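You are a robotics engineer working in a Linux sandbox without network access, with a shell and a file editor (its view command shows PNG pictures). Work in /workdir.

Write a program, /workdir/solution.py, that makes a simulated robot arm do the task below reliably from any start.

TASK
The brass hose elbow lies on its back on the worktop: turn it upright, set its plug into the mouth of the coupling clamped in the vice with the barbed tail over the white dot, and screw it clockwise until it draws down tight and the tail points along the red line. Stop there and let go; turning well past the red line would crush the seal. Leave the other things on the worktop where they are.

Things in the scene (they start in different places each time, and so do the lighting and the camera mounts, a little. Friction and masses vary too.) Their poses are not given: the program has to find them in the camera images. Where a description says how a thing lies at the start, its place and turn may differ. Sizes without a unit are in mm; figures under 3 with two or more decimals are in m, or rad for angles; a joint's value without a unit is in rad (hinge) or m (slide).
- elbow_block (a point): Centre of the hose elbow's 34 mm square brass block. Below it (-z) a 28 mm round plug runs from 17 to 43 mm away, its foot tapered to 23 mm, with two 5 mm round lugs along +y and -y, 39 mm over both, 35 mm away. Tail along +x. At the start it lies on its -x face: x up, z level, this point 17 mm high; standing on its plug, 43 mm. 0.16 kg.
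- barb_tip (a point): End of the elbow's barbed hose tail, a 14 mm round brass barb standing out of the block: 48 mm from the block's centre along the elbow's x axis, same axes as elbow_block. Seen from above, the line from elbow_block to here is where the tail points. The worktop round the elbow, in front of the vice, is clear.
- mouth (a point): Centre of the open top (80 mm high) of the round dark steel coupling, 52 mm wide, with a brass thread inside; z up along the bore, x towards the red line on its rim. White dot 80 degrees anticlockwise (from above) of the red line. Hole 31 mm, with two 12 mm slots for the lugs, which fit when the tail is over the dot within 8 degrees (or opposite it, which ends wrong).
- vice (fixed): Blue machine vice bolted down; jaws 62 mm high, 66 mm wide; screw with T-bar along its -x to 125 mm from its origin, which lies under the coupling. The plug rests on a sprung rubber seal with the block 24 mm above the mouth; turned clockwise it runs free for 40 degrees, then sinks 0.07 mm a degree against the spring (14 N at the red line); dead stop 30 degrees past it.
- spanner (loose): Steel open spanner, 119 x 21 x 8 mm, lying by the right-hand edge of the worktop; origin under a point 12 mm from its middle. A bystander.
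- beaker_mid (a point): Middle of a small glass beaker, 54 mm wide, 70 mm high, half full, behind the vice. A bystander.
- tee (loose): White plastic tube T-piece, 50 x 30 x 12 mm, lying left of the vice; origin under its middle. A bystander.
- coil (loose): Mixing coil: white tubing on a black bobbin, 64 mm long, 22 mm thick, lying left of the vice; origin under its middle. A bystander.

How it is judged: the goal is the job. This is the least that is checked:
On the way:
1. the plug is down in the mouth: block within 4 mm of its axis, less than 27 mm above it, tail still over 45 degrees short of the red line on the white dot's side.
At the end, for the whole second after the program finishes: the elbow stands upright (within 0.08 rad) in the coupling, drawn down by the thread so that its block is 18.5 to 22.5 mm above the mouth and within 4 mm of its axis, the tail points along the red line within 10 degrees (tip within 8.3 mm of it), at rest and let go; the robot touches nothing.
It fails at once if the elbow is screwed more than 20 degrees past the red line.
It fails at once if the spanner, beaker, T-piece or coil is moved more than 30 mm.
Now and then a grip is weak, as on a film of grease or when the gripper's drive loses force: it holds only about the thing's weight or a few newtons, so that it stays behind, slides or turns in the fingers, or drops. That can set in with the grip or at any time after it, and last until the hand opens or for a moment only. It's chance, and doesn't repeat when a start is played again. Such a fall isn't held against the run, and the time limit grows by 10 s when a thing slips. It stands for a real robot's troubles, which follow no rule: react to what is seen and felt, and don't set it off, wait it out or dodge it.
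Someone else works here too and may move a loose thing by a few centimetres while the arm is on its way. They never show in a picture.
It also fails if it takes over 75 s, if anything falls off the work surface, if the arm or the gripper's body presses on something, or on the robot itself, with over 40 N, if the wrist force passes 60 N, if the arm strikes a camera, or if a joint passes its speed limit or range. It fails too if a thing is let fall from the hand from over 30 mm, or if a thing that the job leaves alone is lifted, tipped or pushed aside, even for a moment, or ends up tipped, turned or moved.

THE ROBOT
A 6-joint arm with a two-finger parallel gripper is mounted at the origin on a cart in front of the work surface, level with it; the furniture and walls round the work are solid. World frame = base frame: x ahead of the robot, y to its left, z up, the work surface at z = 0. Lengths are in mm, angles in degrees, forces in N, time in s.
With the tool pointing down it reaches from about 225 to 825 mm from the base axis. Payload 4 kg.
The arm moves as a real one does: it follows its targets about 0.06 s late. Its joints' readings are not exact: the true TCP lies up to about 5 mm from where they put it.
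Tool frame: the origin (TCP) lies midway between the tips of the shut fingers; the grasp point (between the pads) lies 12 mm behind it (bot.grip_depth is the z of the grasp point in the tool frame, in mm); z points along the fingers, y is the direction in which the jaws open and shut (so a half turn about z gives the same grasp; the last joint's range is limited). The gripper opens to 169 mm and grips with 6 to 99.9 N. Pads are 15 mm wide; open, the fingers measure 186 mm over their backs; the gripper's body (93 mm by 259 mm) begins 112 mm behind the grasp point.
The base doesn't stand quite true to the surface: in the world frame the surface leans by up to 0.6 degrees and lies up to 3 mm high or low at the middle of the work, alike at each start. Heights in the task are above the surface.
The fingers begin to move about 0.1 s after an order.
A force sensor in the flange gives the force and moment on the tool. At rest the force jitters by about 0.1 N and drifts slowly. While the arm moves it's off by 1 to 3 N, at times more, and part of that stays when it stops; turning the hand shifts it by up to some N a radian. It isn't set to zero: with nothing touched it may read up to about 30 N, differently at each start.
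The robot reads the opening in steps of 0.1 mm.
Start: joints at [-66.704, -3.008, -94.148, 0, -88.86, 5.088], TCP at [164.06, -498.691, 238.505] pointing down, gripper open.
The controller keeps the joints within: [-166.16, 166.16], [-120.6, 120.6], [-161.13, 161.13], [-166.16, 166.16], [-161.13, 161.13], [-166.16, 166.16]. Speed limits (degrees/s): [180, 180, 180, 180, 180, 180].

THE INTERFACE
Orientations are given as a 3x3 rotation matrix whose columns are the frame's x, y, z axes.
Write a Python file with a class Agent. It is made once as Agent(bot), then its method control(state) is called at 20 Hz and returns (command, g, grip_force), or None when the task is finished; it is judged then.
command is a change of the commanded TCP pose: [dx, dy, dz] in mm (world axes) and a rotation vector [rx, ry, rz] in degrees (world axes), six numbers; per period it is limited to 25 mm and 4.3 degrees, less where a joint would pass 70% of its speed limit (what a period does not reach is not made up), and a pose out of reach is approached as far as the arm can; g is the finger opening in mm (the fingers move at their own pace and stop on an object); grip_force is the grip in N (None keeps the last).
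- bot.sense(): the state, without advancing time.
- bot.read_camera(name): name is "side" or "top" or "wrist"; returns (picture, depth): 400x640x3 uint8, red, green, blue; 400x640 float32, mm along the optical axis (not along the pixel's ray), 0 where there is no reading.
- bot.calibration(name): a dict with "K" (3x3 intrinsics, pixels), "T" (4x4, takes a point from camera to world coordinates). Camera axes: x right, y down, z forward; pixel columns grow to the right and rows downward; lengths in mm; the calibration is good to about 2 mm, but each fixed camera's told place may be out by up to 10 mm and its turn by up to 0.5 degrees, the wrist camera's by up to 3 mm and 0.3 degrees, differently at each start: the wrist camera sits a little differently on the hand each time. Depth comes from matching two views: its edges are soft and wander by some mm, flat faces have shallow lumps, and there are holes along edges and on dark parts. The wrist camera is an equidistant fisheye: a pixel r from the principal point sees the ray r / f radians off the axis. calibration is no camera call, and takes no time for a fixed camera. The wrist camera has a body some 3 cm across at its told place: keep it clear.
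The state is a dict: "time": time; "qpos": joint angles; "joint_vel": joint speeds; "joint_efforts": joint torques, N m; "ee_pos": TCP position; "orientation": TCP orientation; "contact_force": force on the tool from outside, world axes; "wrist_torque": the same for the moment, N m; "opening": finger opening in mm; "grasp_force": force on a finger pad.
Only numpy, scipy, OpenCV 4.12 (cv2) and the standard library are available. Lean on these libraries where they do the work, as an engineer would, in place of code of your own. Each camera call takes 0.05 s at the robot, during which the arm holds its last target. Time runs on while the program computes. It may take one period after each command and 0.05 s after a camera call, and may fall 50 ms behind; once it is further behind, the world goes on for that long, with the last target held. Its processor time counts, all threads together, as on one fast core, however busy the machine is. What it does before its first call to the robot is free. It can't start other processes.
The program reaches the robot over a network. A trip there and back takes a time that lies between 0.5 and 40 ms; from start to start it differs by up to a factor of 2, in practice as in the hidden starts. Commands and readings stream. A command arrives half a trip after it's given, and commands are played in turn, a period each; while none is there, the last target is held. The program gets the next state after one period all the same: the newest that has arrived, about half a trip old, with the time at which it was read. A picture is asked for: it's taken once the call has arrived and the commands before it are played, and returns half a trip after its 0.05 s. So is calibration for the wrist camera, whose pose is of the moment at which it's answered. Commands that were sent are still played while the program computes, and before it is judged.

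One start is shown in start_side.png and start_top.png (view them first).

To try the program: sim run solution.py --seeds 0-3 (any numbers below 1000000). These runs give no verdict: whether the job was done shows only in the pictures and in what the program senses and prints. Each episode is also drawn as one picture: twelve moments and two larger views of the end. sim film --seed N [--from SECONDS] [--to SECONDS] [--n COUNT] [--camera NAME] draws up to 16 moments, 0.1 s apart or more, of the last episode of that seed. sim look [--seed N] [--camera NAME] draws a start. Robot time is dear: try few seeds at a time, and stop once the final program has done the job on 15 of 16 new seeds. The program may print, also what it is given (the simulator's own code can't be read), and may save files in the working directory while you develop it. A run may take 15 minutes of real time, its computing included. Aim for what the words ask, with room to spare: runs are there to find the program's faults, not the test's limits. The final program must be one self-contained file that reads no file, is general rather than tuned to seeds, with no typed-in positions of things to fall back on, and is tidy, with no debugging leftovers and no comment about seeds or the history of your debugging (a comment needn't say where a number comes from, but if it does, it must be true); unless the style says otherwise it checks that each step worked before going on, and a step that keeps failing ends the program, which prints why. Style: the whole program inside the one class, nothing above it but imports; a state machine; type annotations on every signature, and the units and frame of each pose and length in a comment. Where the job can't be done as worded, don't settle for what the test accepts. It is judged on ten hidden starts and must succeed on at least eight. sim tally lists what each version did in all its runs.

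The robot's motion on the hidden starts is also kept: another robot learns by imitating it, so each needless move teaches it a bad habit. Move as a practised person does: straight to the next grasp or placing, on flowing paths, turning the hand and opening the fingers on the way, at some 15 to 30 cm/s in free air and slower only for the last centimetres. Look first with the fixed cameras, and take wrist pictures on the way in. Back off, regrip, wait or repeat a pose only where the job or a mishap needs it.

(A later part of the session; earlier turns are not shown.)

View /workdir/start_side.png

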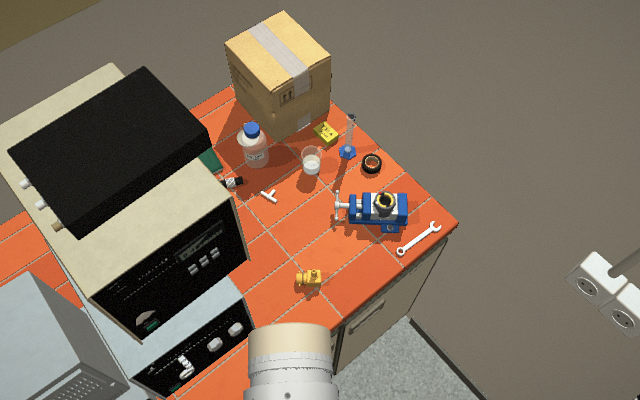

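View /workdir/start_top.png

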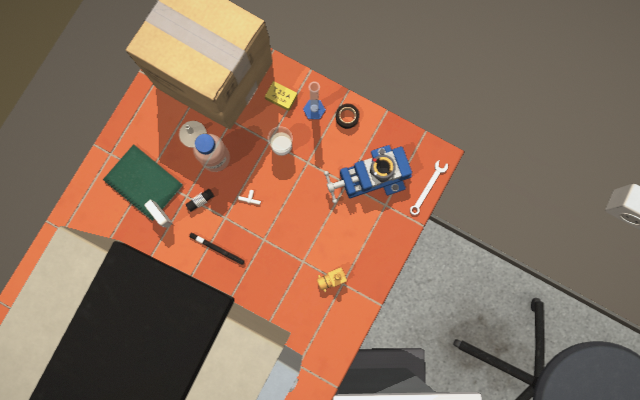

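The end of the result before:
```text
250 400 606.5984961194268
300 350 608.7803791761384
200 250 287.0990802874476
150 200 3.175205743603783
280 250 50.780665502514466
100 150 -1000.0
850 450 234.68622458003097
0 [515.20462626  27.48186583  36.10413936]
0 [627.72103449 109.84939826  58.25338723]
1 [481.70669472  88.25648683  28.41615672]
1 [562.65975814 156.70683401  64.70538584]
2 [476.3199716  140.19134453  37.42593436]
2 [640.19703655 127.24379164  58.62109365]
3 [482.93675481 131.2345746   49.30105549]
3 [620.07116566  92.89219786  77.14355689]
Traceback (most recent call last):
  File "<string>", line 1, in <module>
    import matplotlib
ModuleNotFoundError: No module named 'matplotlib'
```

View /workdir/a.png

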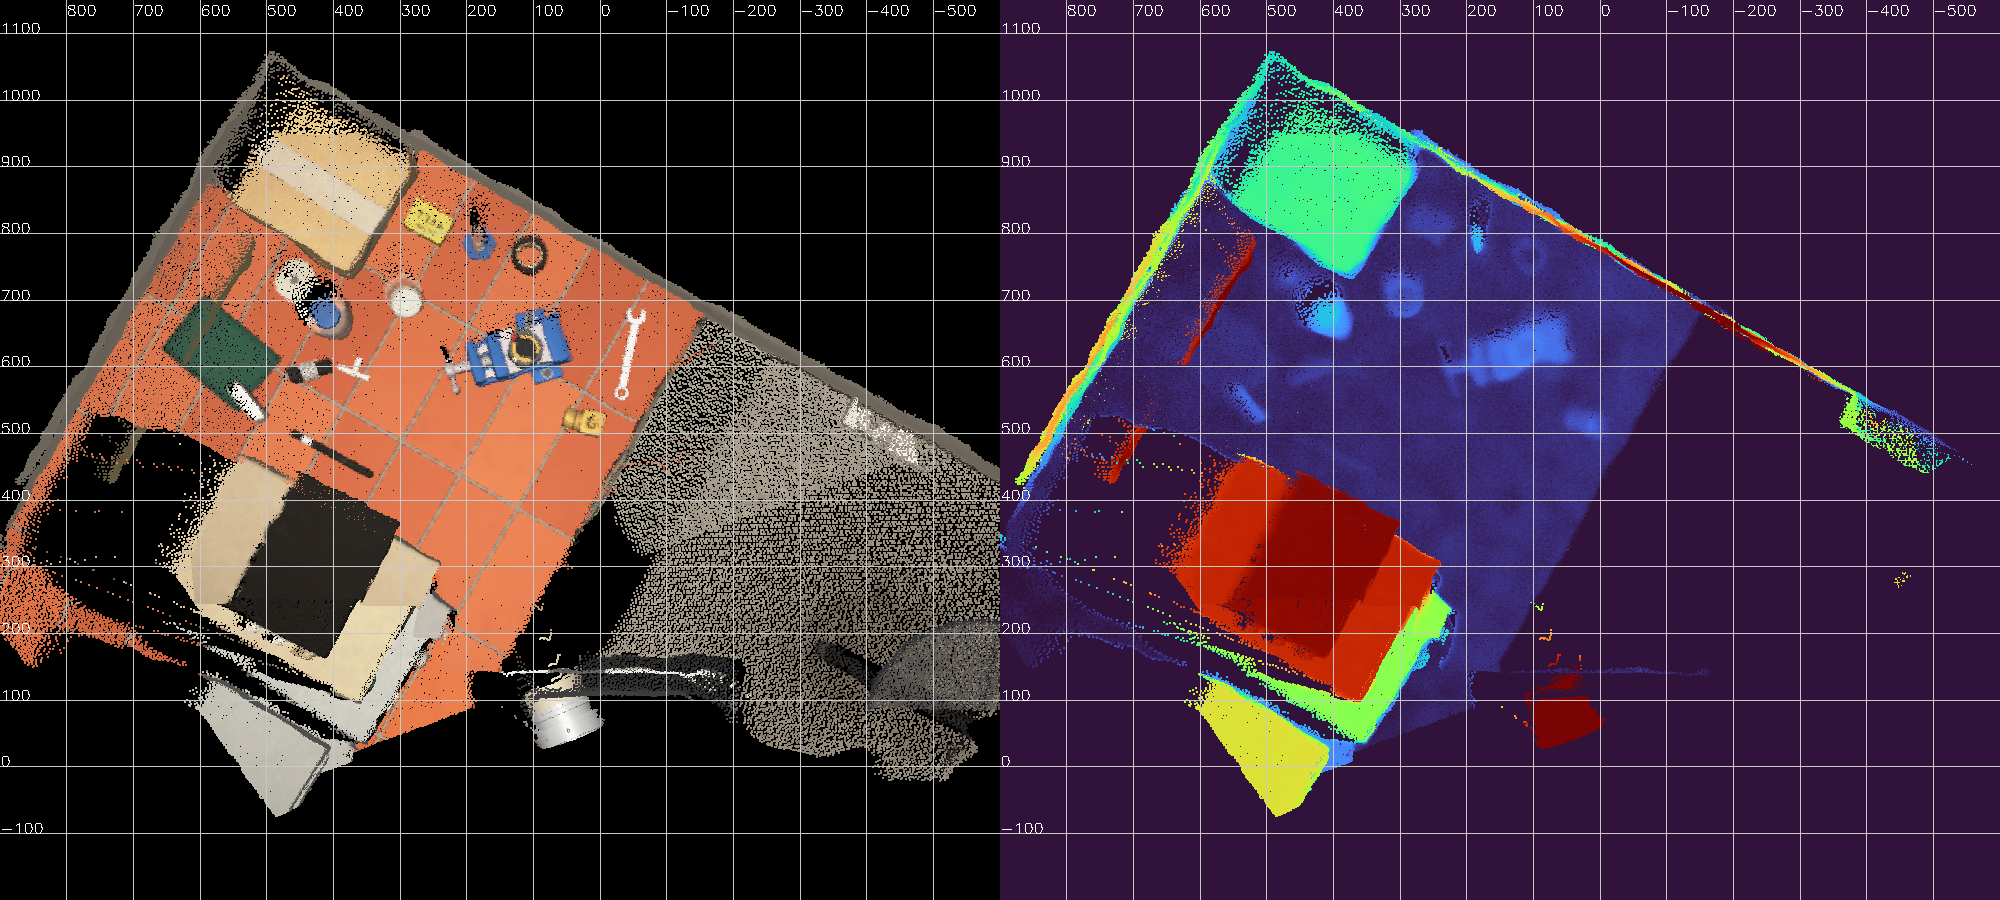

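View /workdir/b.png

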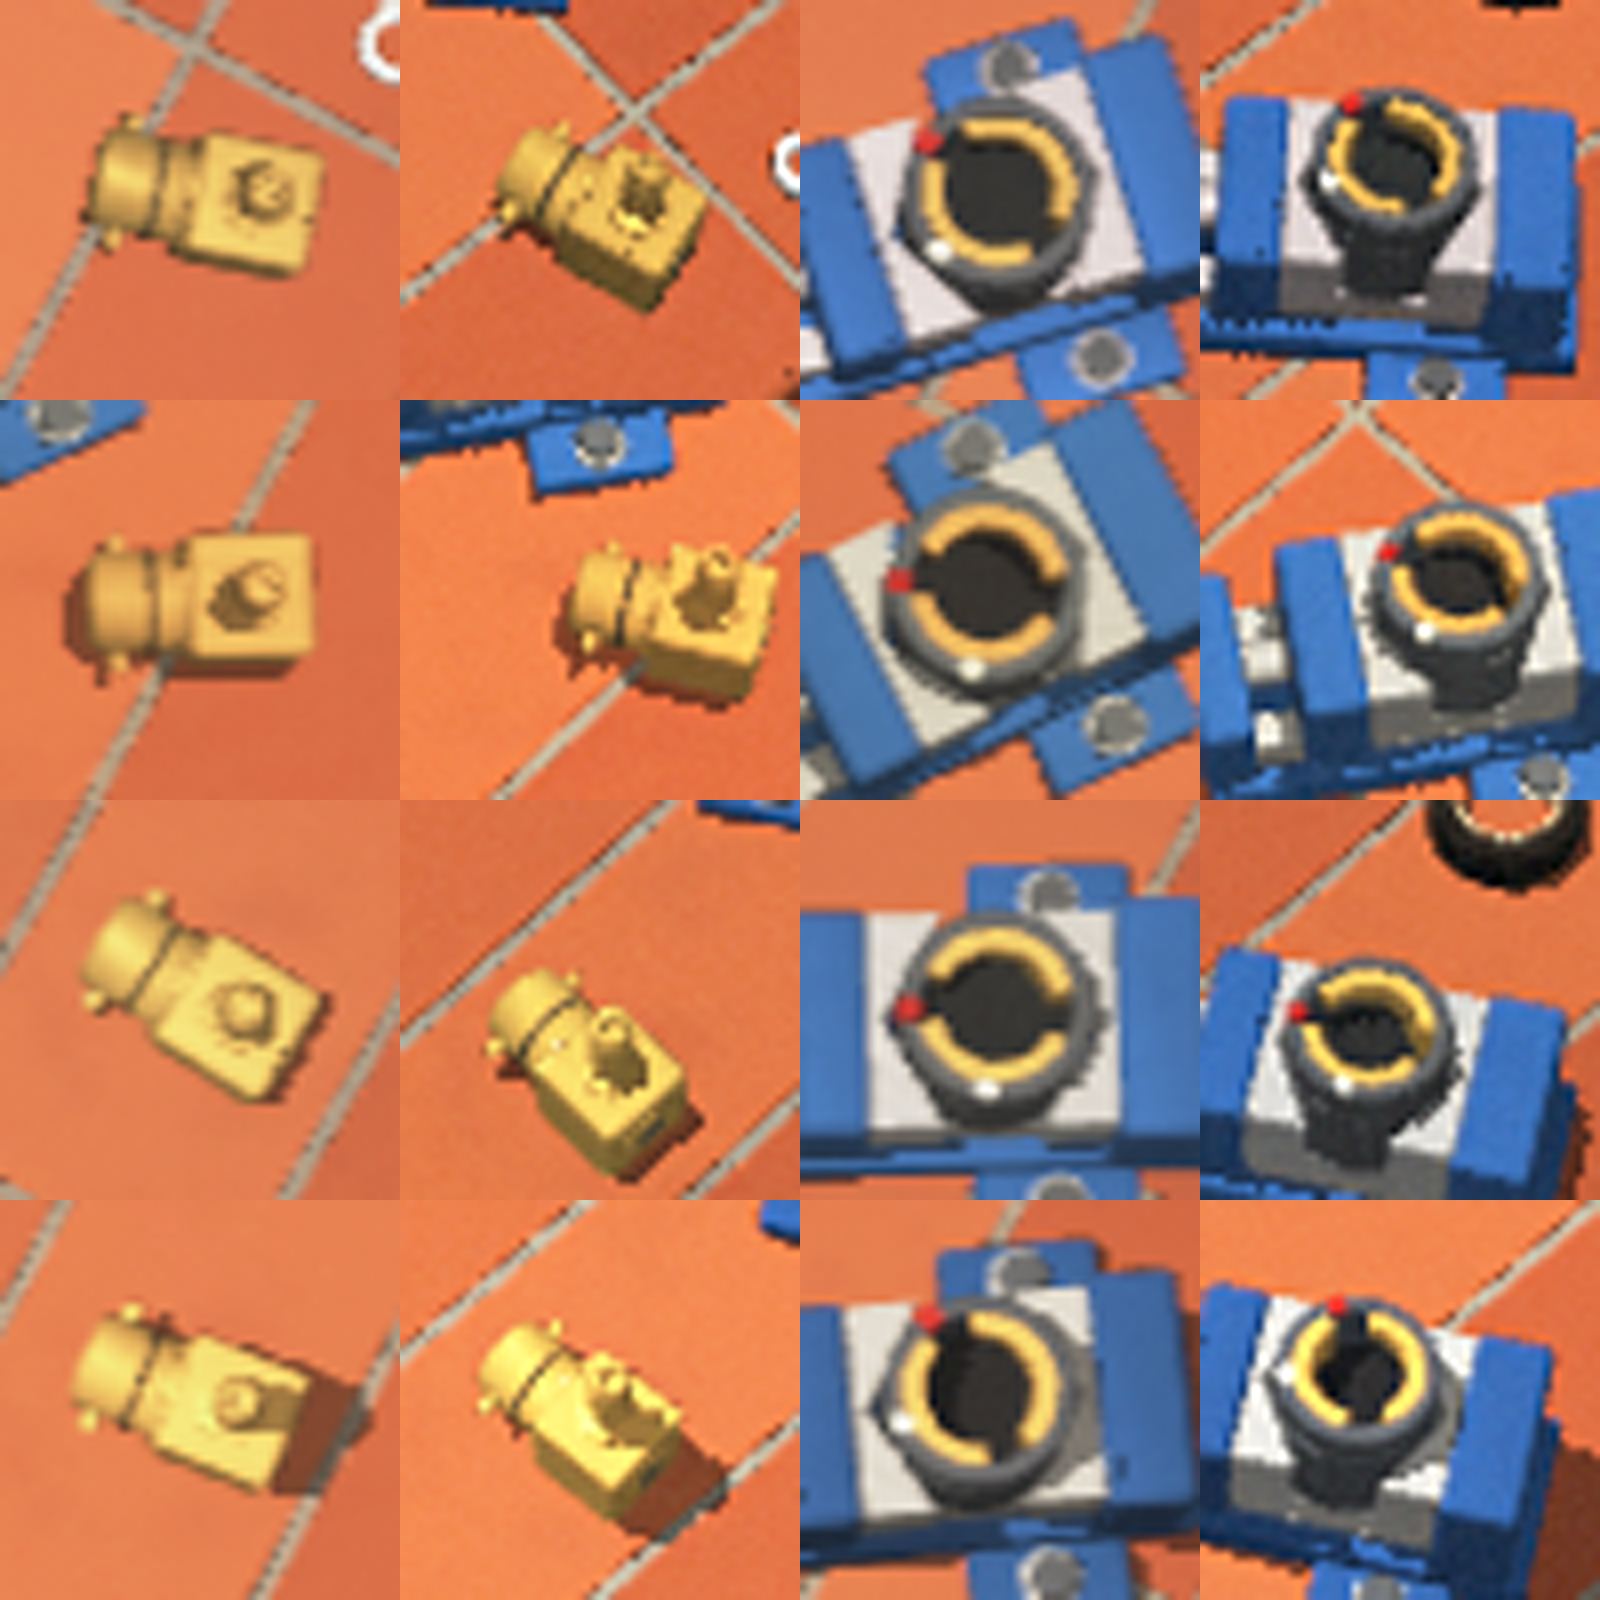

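```bash
cd /workdir; for s in $(seq 4 27); do sim look --seed $s --camera top; done | awk '{print $2}' > looks.txt; python3 -c "
import cv2,numpy as np
I=[cv2.resize(cv2.imread(l.strip())[120:320,240:460],None,fx=1.5,fy=1.5,interpolation=cv2.INTER_CUBIC) for l in open('looks.txt')]
print(cv2.imread(open('looks.txt').readline().strip()).shape)
cv2.imwrite('a.png',np.vstack([np.hstack(I[i:i+6]) for i in range(0,24,6)]))"
```

View /workdir/a.png

```text
(400, 640, 3)
```

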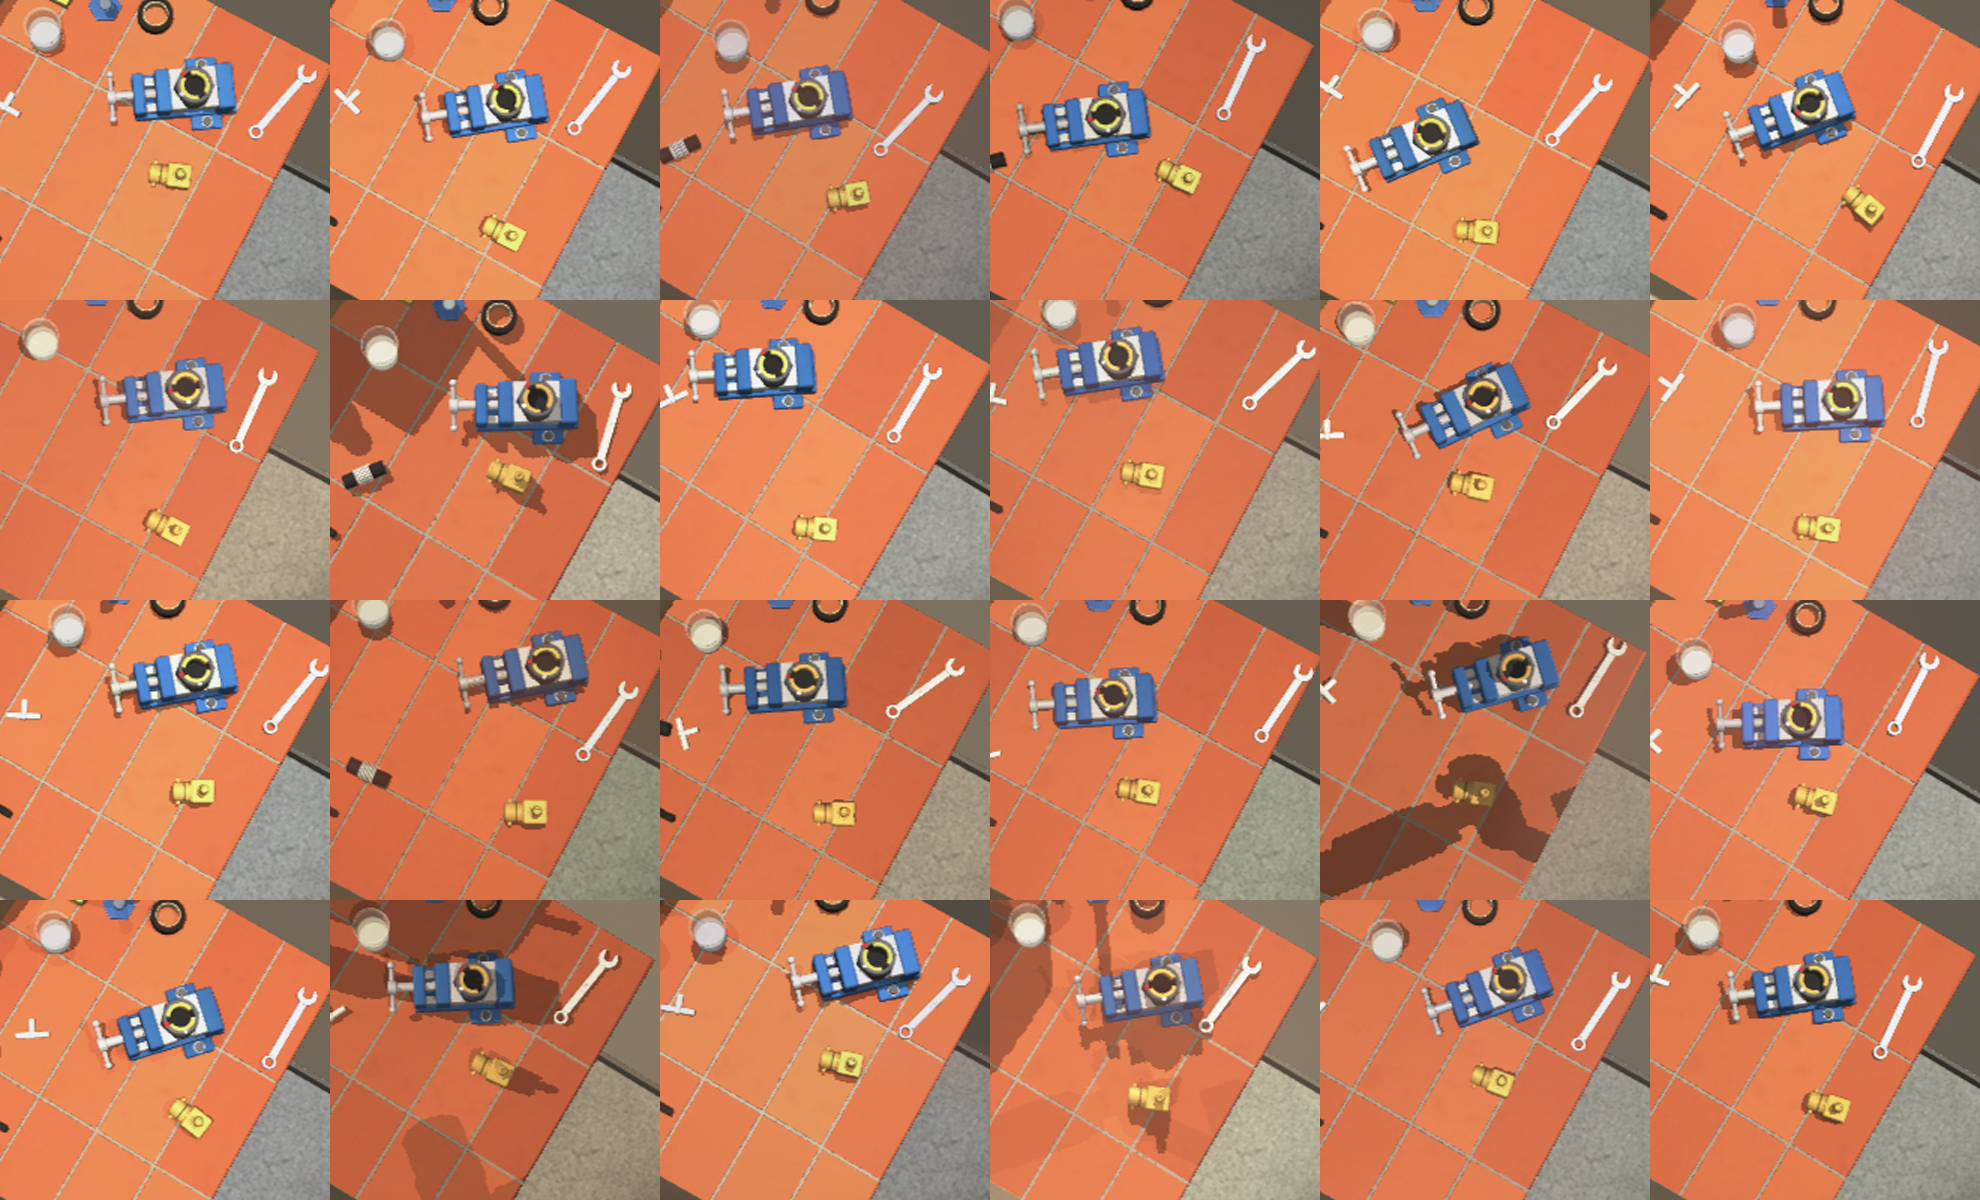

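```bash
cd /workdir; cat > probe2.py <<'E'
import numpy as np, pickle
from scipy.spatial.transform import Rotation as Ro
def Rz(a): return Ro.from_euler('z',a,degrees=True).as_matrix()
def Ry(a): return Ro.from_euler('y',a,degrees=True).as_matrix()
def tool(az,t):  # tool x toward az, pointing toward az by t
    return Rz(az)@Ry(-t)@np.diag([1.,-1,-1])
class Agent:
    def __init__(s,bot):
        s.bot=bot;s.log=[];s.pics=[];s.g=s.run()
    def mv(s,p,R,T,g=169):
        p=np.array(p,float);n=int(T*20);dp=p-s.p;dr=Ro.from_matrix(R@s.R.T).as_rotvec(degrees=True)
        u=np.linspace(0,1,n+1);u=np.diff(u*u*(3-2*u))
        for k in u: yield np.r_[dp*k,dr*k],g,30
        for k in range(5): yield np.zeros(6),g,30
        s.p,s.R=p,R
        print(p,s.st['ee_pos'].round(1),s.st['qpos'].round(1),Ro.from_matrix(R@s.st['orientation'].T).as_rotvec(degrees=True).round(1),s.st['contact_force'].round(1))
        s.pics.append({n:(s.bot.read_camera(n),s.bot.calibration(n)) for n in ['wrist','side','top']}|{'st':s.st})
    def run(s):
        s.p,s.R=s.st['ee_pos'],s.st['orientation']
        yield from s.mv([400,-200,230],tool(0,10),2.5)
        yield from s.mv([490,-60,150],tool(78,45),2.5,80)
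        yield from s.mv([500,-40,70],tool(78,62),1.5,70)
        yield from s.mv([560,40,180],tool(100,10),2.5,34)
        yield from s.mv([627,110,160],tool(130,-22),2.5,34)
        yield from s.mv([627,110,160],tool(50,-22),2.5,34)
        pickle.dump((s.log,s.pics),open('data/kin.pkl','wb'))
    def control(s,st):
        s.st=st;s.log.append(st)
        return next(s.g,None)
E
sim run probe2.py --seeds 0; python3 -c "
import pickle,cv2,numpy as np
l,p=pickle.load(open('data/kin.pkl','rb'))
cv2.imwrite('a.png',np.vstack([np.hstack([x[n][0][0][...,::-1] for n in ['wrist','side','top']]) for x in p[1:]]))"
```

View /workdir/a.png

```text
seed 0: stopped at 7.30 s: the arm or the gripper's body pressed on something with over 40 N (arm wrist1 on wall_sockets_c0) (7.3 s)
  peaks (forces smoothed over 0.04 s; joint_speed as a share of its limit): {'wrist_N': 3.52, 'joint_speed': 0.34}
  printed:
    [ 400. -200.  230.] [ 398.7 -200.9  232.7] [ -24.3  -23.5 -112.     4.   -82.1  -24.5] [0.2 0.2 0. ] [ -1.8   6.8 -19. ]
    [490. -60. 150.] [488.7 -61.3 152.2] [ -34.2    5.5 -103.6   41.1  -91.1 -118.9] [-0.1  0.2  0.1] [  0.   -0.  -21.6]
seed 0 drawn, picture: /workdir/pics/film_5_0.png
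1 run
Traceback (most recent call last):
  File "<string>", line 3, in <module>
    l,p=pickle.load(open('data/kin.pkl','rb'))
                    ~~~~^^^^^^^^^^^^^^^^^^^^^
FileNotFoundError: [Errno 2] No such file or directory: 'data/kin.pkl'
```

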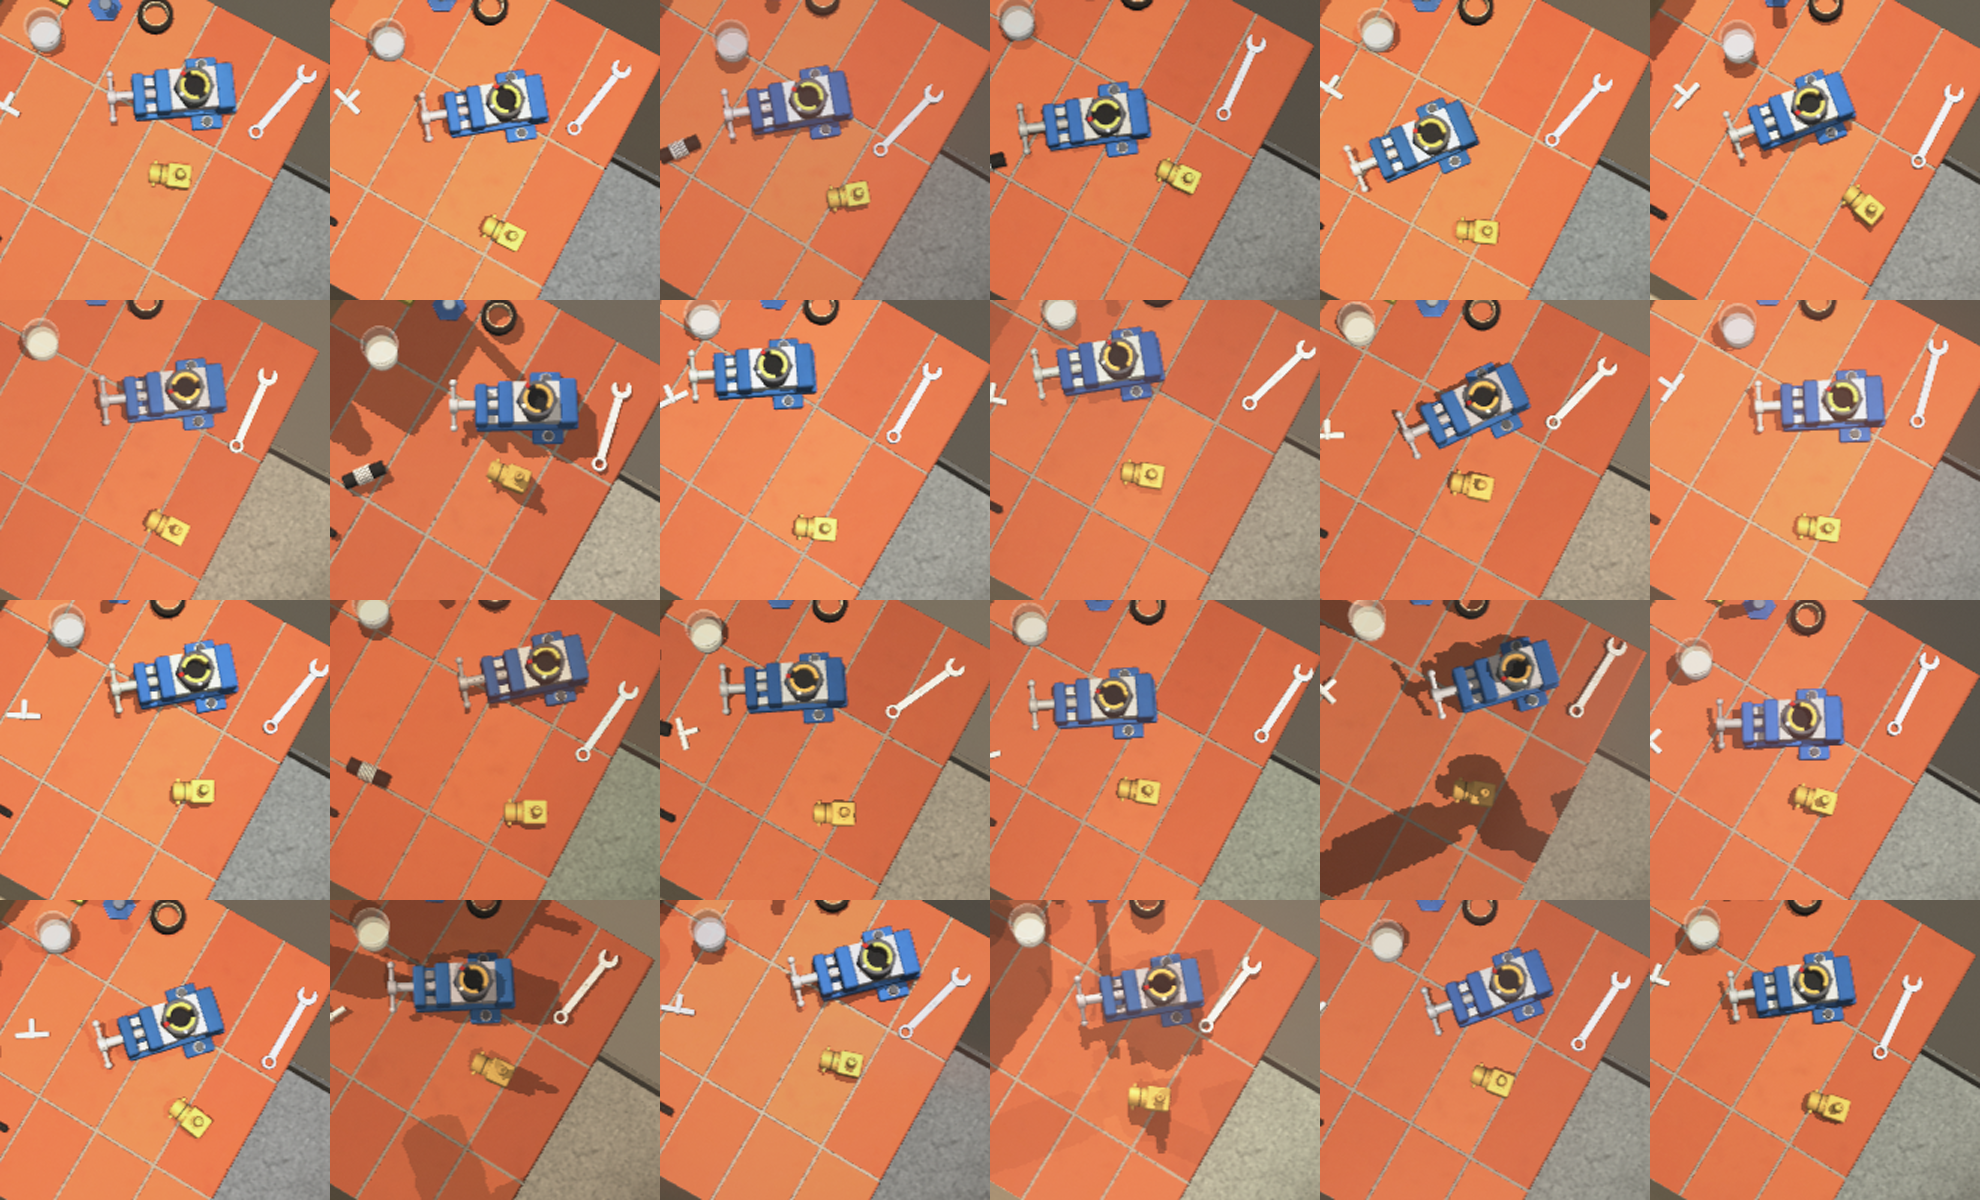

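View /workdir/pics/film_5_0.png

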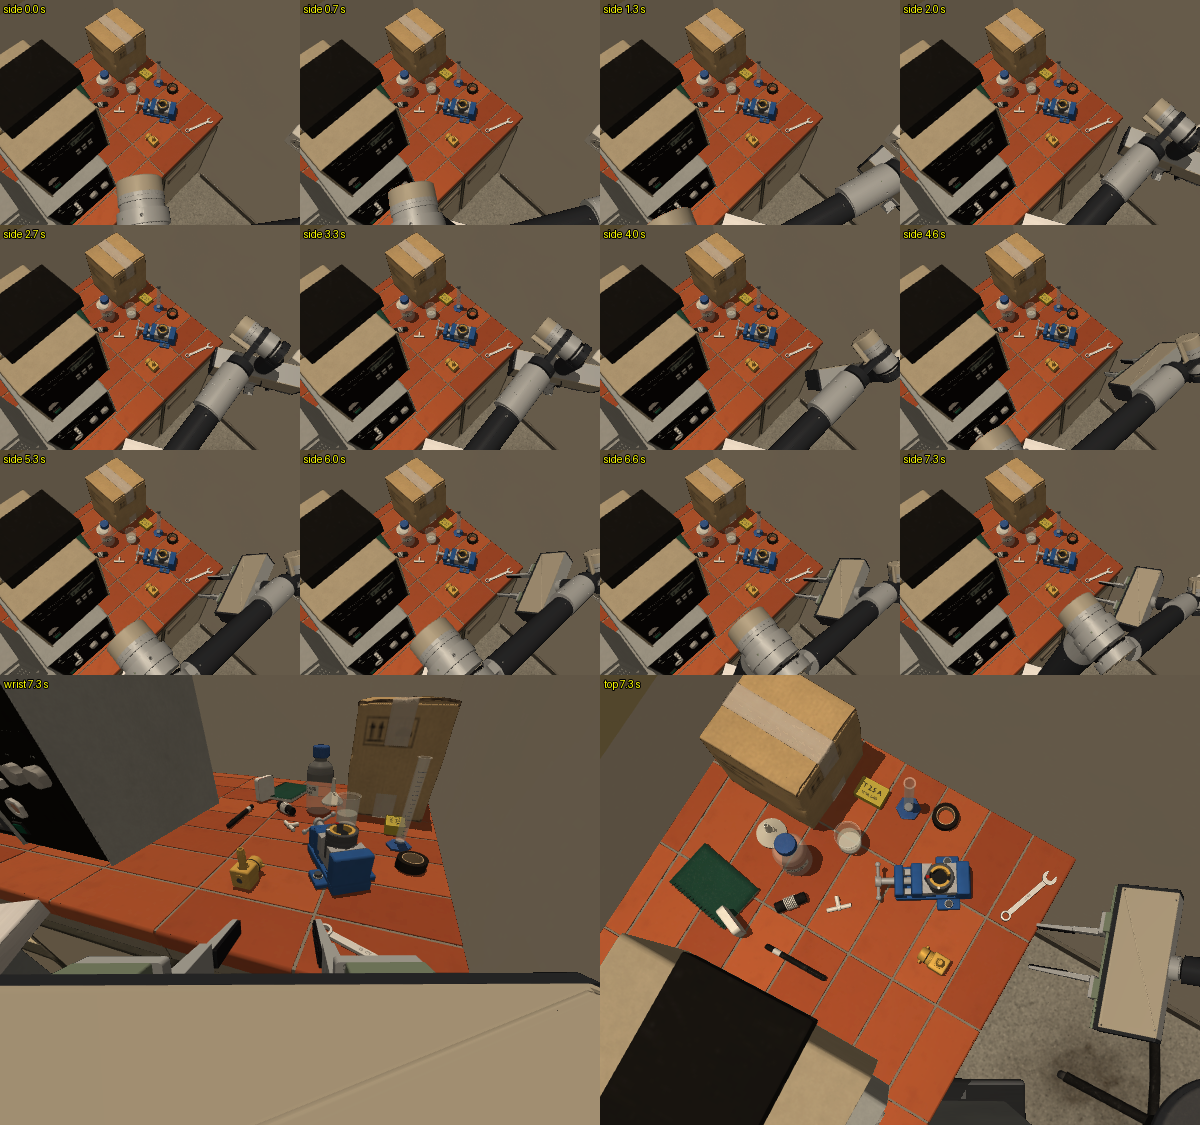

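```bash
cd /workdir; python3 - <<'E'
s=open('probe2.py').read()
a=s.index("        yield from s.mv([400,-200");b=s.index("        pickle.dump")
s=s[:a]+'''        yield from s.mv([380,-250,230],tool(-30,10),2)
        yield from s.mv([450,50,120],tool(65,45),2.5,80)
        yield from s.mv([560,80,180],tool(100,0),2,34)
        yield from s.mv([640,127,160],tool(140,-25),2,34)
        yield from s.mv([640,127,160],tool(60,-25),2,34)
'''+s[b:]
s=s.replace("|{'st':s.st})","|{'st':s.st});pickle.dump((s.log,s.pics),open('data/kin.pkl','wb'))")
open('probe2.py','w').write(s)
E
sim run probe2.py --seeds 0; python3 -c "
import pickle,cv2,numpy as np
l,p=pickle.load(open('data/kin.pkl','rb'))
cv2.imwrite('a.png',np.vstack([np.hstack([x[n][0][0][...,::-1] for n in ['wrist','side','top']]) for x in p]))"
```

View /workdir/a.png

```text
seed 0: ran (14.13 s)
  peaks (forces smoothed over 0.04 s; joint_speed as a share of its limit): {'wrist_N': 1.14, 'joint_speed': 0.4}
  printed:
    [ 380. -250.  230.] [ 378.7 -250.6  232.8] [ -27.   -23.5 -112.5   -0.7  -80.8    3. ] [ 0.3  0.1 -0. ] [  0.3   9.5 -18.9]
    [450.  50. 120.] [448.6  48.4 122. ] [ -27.   -15.7 -126.4   46.7  -76.7 -106.3] [0.  0.2 0.1] [ -0.9   0.9 -21.7]
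    [560.  80. 180.] [558.3  78.7 182.6] [ 12.6   3.  -94.1   0.2 -82.9 -87.3] [-0.3  0.   0.1] [  1.9  -2.2 -17.6]
    [640. 127. 160.] [638.9 125.5 161.8] [  28.4    4.2 -101.2  -25.   -67.  -103.3] [-0.2 -0.1 -0.1] [  6.3  -2.  -14.8]
    [640. 127. 160.] [639.1 126.1 162.7] [  23.8   33.6  -63.7  -14.9 -102.6  -36.8] [-0.1  0.4 -0. ] [ -1.7   0.7 -14.7]
seed 0 drawn, picture: /workdir/pics/film_6_0.png
1 run
```

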